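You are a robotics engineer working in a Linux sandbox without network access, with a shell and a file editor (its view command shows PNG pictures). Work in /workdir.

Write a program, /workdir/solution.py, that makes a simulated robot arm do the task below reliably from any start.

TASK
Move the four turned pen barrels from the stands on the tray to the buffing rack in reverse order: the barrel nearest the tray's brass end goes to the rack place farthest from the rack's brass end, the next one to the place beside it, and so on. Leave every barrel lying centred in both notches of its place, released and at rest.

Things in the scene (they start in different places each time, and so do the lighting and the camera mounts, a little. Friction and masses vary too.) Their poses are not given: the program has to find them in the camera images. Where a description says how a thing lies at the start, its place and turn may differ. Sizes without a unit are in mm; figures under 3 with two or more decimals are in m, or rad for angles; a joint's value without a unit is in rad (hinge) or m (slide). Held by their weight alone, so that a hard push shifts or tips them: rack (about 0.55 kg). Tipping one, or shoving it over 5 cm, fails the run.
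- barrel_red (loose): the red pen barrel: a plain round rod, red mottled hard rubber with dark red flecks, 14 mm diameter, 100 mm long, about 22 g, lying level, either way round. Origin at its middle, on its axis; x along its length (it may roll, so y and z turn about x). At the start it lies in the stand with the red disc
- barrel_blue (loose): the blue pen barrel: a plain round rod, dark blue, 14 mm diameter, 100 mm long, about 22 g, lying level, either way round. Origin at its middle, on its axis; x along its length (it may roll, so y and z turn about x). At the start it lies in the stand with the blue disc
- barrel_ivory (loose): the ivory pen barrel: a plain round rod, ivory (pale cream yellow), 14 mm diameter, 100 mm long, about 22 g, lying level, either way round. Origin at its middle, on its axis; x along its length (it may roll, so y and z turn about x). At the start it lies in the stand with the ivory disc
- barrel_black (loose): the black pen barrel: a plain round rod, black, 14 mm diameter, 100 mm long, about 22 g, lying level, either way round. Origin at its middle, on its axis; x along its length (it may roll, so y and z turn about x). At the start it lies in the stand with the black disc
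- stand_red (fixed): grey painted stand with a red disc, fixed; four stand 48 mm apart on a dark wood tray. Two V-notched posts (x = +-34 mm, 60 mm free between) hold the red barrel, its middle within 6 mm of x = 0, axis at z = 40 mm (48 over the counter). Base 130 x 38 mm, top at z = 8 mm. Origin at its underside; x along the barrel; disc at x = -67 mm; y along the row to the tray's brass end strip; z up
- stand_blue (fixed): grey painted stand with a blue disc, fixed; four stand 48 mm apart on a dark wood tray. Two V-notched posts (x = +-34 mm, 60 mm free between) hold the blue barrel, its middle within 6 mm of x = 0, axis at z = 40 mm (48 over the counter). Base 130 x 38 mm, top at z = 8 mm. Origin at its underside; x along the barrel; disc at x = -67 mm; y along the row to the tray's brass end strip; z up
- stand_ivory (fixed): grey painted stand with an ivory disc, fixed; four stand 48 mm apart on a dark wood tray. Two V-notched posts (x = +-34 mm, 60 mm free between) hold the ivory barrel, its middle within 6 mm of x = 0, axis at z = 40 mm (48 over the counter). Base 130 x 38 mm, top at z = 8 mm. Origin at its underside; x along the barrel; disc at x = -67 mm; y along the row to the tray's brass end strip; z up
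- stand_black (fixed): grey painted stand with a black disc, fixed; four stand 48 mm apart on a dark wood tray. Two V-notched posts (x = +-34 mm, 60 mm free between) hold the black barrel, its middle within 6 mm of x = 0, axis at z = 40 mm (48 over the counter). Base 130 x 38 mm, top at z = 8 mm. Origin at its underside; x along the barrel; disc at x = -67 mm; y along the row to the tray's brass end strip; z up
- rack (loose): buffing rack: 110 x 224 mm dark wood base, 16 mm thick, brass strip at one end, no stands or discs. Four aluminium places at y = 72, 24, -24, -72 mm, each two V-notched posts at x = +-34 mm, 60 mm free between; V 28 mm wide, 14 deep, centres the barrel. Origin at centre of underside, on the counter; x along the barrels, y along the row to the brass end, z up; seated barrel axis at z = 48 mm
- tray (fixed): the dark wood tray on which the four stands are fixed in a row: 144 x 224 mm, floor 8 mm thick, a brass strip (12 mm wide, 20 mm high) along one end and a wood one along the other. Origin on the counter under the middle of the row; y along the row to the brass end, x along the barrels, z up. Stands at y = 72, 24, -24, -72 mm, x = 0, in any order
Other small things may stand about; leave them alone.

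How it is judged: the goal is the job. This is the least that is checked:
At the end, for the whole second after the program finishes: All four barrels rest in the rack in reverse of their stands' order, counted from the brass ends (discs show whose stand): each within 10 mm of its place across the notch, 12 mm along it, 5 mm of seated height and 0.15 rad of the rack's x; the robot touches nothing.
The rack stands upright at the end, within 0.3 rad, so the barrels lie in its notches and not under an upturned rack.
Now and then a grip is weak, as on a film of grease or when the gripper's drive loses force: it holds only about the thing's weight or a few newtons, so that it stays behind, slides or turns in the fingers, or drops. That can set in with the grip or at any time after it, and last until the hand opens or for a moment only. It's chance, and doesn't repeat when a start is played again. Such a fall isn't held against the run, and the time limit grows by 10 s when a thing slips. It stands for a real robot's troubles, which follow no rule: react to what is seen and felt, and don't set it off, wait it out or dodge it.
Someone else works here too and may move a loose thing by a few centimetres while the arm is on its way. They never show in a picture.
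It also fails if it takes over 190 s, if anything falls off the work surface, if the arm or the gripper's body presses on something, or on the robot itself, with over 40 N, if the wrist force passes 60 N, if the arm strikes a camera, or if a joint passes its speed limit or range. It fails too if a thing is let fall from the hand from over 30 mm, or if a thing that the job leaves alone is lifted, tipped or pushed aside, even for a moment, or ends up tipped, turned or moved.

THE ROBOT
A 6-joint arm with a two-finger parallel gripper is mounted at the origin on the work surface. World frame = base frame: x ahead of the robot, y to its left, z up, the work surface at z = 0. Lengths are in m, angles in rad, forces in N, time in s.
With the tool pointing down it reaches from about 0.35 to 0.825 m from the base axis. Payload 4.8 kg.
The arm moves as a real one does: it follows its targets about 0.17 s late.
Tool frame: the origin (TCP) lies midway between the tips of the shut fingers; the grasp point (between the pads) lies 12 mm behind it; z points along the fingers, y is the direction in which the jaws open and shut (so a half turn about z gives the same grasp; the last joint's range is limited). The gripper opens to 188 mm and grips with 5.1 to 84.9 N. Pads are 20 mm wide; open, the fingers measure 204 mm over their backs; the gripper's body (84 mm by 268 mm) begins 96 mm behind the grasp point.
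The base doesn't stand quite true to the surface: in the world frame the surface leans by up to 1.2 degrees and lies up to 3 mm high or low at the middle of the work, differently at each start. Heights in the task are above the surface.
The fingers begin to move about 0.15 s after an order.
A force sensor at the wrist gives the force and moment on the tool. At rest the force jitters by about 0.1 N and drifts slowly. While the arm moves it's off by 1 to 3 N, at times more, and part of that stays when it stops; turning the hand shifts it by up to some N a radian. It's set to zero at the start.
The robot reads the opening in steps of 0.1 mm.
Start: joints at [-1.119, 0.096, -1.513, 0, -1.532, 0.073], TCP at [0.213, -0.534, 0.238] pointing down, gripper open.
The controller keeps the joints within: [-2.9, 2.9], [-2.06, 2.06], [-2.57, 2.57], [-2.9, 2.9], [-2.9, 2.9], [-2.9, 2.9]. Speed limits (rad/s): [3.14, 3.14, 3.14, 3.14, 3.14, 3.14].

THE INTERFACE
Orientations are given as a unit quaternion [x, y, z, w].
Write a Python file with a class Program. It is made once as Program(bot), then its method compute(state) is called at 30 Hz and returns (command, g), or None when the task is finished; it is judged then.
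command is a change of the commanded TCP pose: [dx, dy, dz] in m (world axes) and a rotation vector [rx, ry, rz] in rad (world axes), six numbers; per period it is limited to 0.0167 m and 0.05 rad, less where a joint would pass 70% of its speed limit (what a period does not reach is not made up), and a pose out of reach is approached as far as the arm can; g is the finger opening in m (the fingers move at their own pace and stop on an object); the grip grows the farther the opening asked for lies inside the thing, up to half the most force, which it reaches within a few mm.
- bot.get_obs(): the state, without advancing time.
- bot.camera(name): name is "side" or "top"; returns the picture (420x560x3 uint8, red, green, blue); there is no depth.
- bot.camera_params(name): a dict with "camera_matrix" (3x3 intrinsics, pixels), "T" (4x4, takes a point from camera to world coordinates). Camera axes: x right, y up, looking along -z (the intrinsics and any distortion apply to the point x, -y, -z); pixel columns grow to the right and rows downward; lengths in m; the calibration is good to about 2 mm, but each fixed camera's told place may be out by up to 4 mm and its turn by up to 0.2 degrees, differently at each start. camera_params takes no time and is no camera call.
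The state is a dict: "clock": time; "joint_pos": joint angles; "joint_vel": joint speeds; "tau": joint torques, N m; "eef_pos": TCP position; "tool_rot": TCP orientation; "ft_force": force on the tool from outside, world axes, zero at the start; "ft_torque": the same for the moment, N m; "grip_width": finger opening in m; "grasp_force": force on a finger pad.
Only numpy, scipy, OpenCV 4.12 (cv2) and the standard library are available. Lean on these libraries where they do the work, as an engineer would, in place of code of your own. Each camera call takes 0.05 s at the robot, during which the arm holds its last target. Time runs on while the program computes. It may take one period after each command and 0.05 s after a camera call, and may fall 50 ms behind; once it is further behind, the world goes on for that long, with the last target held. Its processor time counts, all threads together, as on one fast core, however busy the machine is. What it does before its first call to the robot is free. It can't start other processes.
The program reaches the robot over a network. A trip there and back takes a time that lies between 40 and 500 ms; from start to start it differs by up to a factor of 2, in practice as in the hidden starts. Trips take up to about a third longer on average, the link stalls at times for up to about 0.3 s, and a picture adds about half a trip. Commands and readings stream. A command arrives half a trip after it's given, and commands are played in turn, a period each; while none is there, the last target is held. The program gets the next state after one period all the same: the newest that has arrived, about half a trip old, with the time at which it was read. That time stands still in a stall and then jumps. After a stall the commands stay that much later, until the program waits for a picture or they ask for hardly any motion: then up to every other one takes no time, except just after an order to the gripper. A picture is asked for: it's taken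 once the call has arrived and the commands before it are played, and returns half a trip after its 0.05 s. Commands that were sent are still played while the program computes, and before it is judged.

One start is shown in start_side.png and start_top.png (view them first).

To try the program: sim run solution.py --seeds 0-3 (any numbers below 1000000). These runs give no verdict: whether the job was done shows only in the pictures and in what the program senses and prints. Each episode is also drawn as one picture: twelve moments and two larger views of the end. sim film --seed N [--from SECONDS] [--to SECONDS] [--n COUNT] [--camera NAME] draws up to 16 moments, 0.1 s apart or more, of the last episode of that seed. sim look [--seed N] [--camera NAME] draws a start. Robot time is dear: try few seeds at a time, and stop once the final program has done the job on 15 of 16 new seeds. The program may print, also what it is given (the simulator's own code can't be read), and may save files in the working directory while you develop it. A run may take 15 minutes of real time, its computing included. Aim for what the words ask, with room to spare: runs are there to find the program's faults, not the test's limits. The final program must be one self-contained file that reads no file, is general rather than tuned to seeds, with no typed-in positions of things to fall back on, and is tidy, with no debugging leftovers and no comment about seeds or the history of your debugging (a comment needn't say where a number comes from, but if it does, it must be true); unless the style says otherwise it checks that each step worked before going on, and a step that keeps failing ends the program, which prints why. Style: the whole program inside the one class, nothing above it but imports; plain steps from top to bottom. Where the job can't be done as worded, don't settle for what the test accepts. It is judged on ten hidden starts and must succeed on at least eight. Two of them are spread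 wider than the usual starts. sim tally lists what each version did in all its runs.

View /workdir/start_side.png

View /workdir/start_top.png

```bash
cd /workdir; ls -la; sim --help; sim run --help; sim look --help; sim film --help; nproc; python3 -c "import cv2,scipy;print(cv2.__version__,scipy.__version__)"
```

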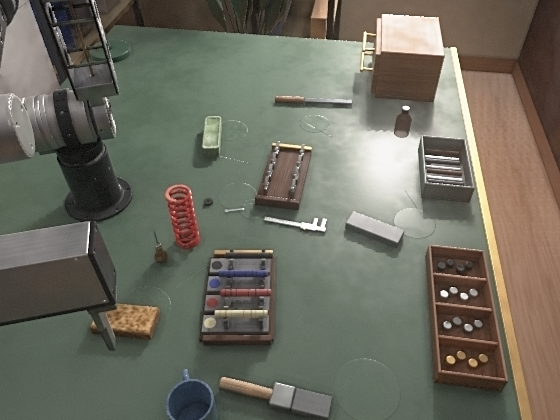

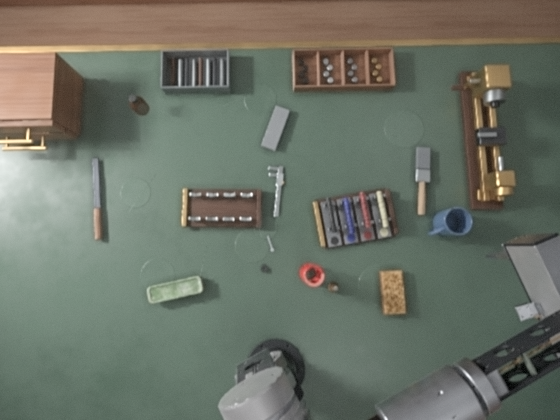

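```text
total 624
drwxr-xr-x  3 agent agent   4096 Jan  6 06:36 .
drwxr-xr-x 23 root  root    4096 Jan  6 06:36 ..
drwxr-xr-x  2 agent agent   4096 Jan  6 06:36 pics
-rw-r--r--  1 agent agent 326526 Jan  1  1970 start_side.png
-rw-r--r--  1 agent agent 296693 Jan  1  1970 start_top.png
usage: sim [-h] {run,look,film,tally} ...

positional arguments:
  {run,look,film,tally}

options:
  -h, --help            show this help message and exit
usage: sim run [-h] [--seeds SEEDS] [--film] program

positional arguments:
  program

options:
  -h, --help     show this help message and exit
  --seeds SEEDS
  --film
usage: sim look [-h] [--seed SEED] [--camera CAMERA]

options:
  -h, --help       show this help message and exit
  --seed SEED
  --camera CAMERA
usage: sim film [-h] [--seed SEED] [--from START] [--to STOP] [--n N]
                [--camera CAMERA]

options:
  -h, --help       show this help message and exit
  --seed SEED
  --from START
  --to STOP
  --n N
  --camera CAMERA
4
4.12.0 1.16.1
```

```bash
cd /workdir; mkdir -p data; cat > grab.py <<'E'
import numpy as np, cv2, pickle, time
class Program:
    def __init__(s,bot):
        s.bot=bot
    def compute(s,st):
        b=s.bot
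        d={n:(b.camera(n),b.camera_params(n)) for n in('top','side')}
        d['top2']=(b.camera('top'),b.camera_params('top'))
        d['st']=st
        print(st); print(d['top'][1],d['side'][1]); print(b.get_obs()['clock'])
        pickle.dump(d,open('/workdir/data/g_%d.pkl'%(time.time()*1000),'wb'))
        return None
E
time sim run grab.py --seeds 0-1; ls data pics; sim look --seed 2; sim tally
```

```text
seed 0: ran (2.98 s)
  peaks (forces smoothed over 0.04 s; joint_speed as a share of its limit): {'wrist_N': 2.19, 'joint_speed': 0.01}
  printed:
    {'clock': 0.0, 'joint_pos': array([-1.11812147,  0.10090477, -1.51936765,  0.00445713, -1.5283725 ,
            0.07333617]), 'joint_vel': array([ 0.00232249, -0.00782326,  0.00705738, -0.0004012 ,  0.00057699,
            0.00012758]), 'tau': array([-1.13846438e-01, -2.21817320e+01,  1.94742539e+01, -1.22550840e+00,
            1.92069493e-02,  7.15374147e-03]), 'eef_pos': array([ 0.21413892, -0.532307  ,  0.23229003]), 'tool_rot': array([ 0.82767513, -0.56119203, -0.00194506, -0.00368867]), 'ft_force': array([0., 0., 0.]), 'ft_torque': array([-5.96104458e-05, -8.38738016e-04,  5.07361349e-04]), 'grasp_force': 0.0, 'grip_width': 0.188136}
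    {'camera_matrix': array([[408.45473618,   0.        , 276.45526259],
           [  0.        , 408.45473618, 195.91258183],
           [  0.        ,   0.        ,   1.        ]]), 'T': array([[-0.00588992,  0.98636164, -0.16448716,  0.31314459],
           [-0.99994104, -0.00731011, -0.00803   , -0.02769715],
           [-0.00912291,  0.16443017,  0.98634654,  1.1877241 ],
           [ 0.        ,  0.        ,  0.        ,  1.        ]])} {'camera_matrix': array([[496.71706548,   0.        , 289.32158134],
           [  0.        , 496.71706548, 198.68565698],
           [  0.        ,   0.        ,   1.        ]]), 'T': array([[ 0.98871985, -0.11054198,  0.10106197,  0.61823129],
           [ 0.1495323 ,  0.6900015 , -0.70819349, -0.82110002],
           [ 0.0085522 ,  0.71531699,  0.69874778,  0.85616461],
           [ 0.        ,  0.        ,  0.        ,  1.        ]])}
    1.5167
seed 1: ran (2.72 s)
  peaks (forces smoothed over 0.04 s; joint_speed as a share of its limit): {'wrist_N': 0.13, 'joint_speed': 0.0}
  printed:
    {'clock': 0.0, 'joint_pos': array([-1.12273275,  0.09646984, -1.51323682,  0.00459254, -1.52868826,
            0.07312022]), 'joint_vel': array([-0.00235214, -0.00010828, -0.00121494, -0.00200709,  0.00296129,
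            0.00175221]), 'tau': array([ 3.69226606e-01, -3.44801874e+01,  2.58384230e+01, -1.18222515e+00,
           -1.96558748e-01,  1.68495397e-02]), 'eef_pos': array([ 0.21273728, -0.53536874,  0.23810972]), 'tool_rot': array([ 0.82644905, -0.56300457,  0.00253328, -0.0011845 ]), 'ft_force': array([0., 0., 0.]), 'ft_torque': array([0.00972145, 0.00648059, 0.00366315]), 'grasp_force': 0.0, 'grip_width': 0.188136}
    {'camera_matrix': array([[408.45473618,   0.        , 276.45526259],
           [  0.        , 408.45473618, 195.91258183],
           [  0.        ,   0.        ,   1.        ]]), 'T': array([[-0.0199979 ,  0.98742901, -0.15679298,  0.31773773],
           [-0.99979898, -0.01997665,  0.00171152, -0.0033313 ],
           [-0.00144219,  0.15679569,  0.98763001,  1.21075698],
           [ 0.        ,  0.        ,  0.        ,  1.        ]])} {'camera_matrix': array([[496.71706548,   0.        , 289.32158134],
           [  0.        , 496.71706548, 198.68565698],
           [  0.        ,   0.        ,   1.        ]]), 'T': array([[ 0.99145714, -0.06409476,  0.11359844,  0.63195913],
           [ 0.12524168,  0.71107503, -0.69187197, -0.79602112],
           [-0.03643165,  0.70018866,  0.71302775,  0.87529808],
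           [ 0.        ,  0.        ,  0.        ,  1.        ]])}
    1.2917
2 run
data:
g_1799217402064.pkl
g_1799217402181.pkl

pics:
picture: /workdir/pics/look_1.png
version 1, grab.py: 2 runs, on seeds 0-1; peak wrist force 2 N, highest fall 0 mm, largest shift of a thing to be left alone 0 mm
The program as it stands hasn't run.

real	0m4.647s
user	0m0.027s
sys	0m0.000s
```

```bash
cd /workdir; for s in 2 3 4 5 6 7 8 9 10 11; do sim run grab.py --seeds $s >/dev/null; done; ls data pics; python3 -c "
import pickle,glob,cv2,numpy as np
fs=sorted(glob.glob('data/g_*'))
import os
for i,f in enumerate(fs): os.rename(f,'data/s%d.pkl'%i)
D=[pickle.load(open('data/s%d.pkl'%i,'rb')) for i in range(len(fs))]
for n in('top','side'):
  im=np.vstack([np.hstack([D[r*3+c][n][0] for c in range(3)]) for r in range(4)])
  cv2.imwrite('all_%s.png'%n,im[...,::-1])
"
```

View /workdir/all_top.png

View /workdir/all_side.png

```text
data:
g_1799217402064.pkl
g_1799217402181.pkl
g_1799217415573.pkl
g_1799217420729.pkl
g_1799217425536.pkl
g_1799217430058.pkl
g_1799217434644.pkl
g_1799217439589.pkl
g_1799217444812.pkl
g_1799217449129.pkl
g_1799217453800.pkl
g_1799217458219.pkl

pics:
look_1.png
```

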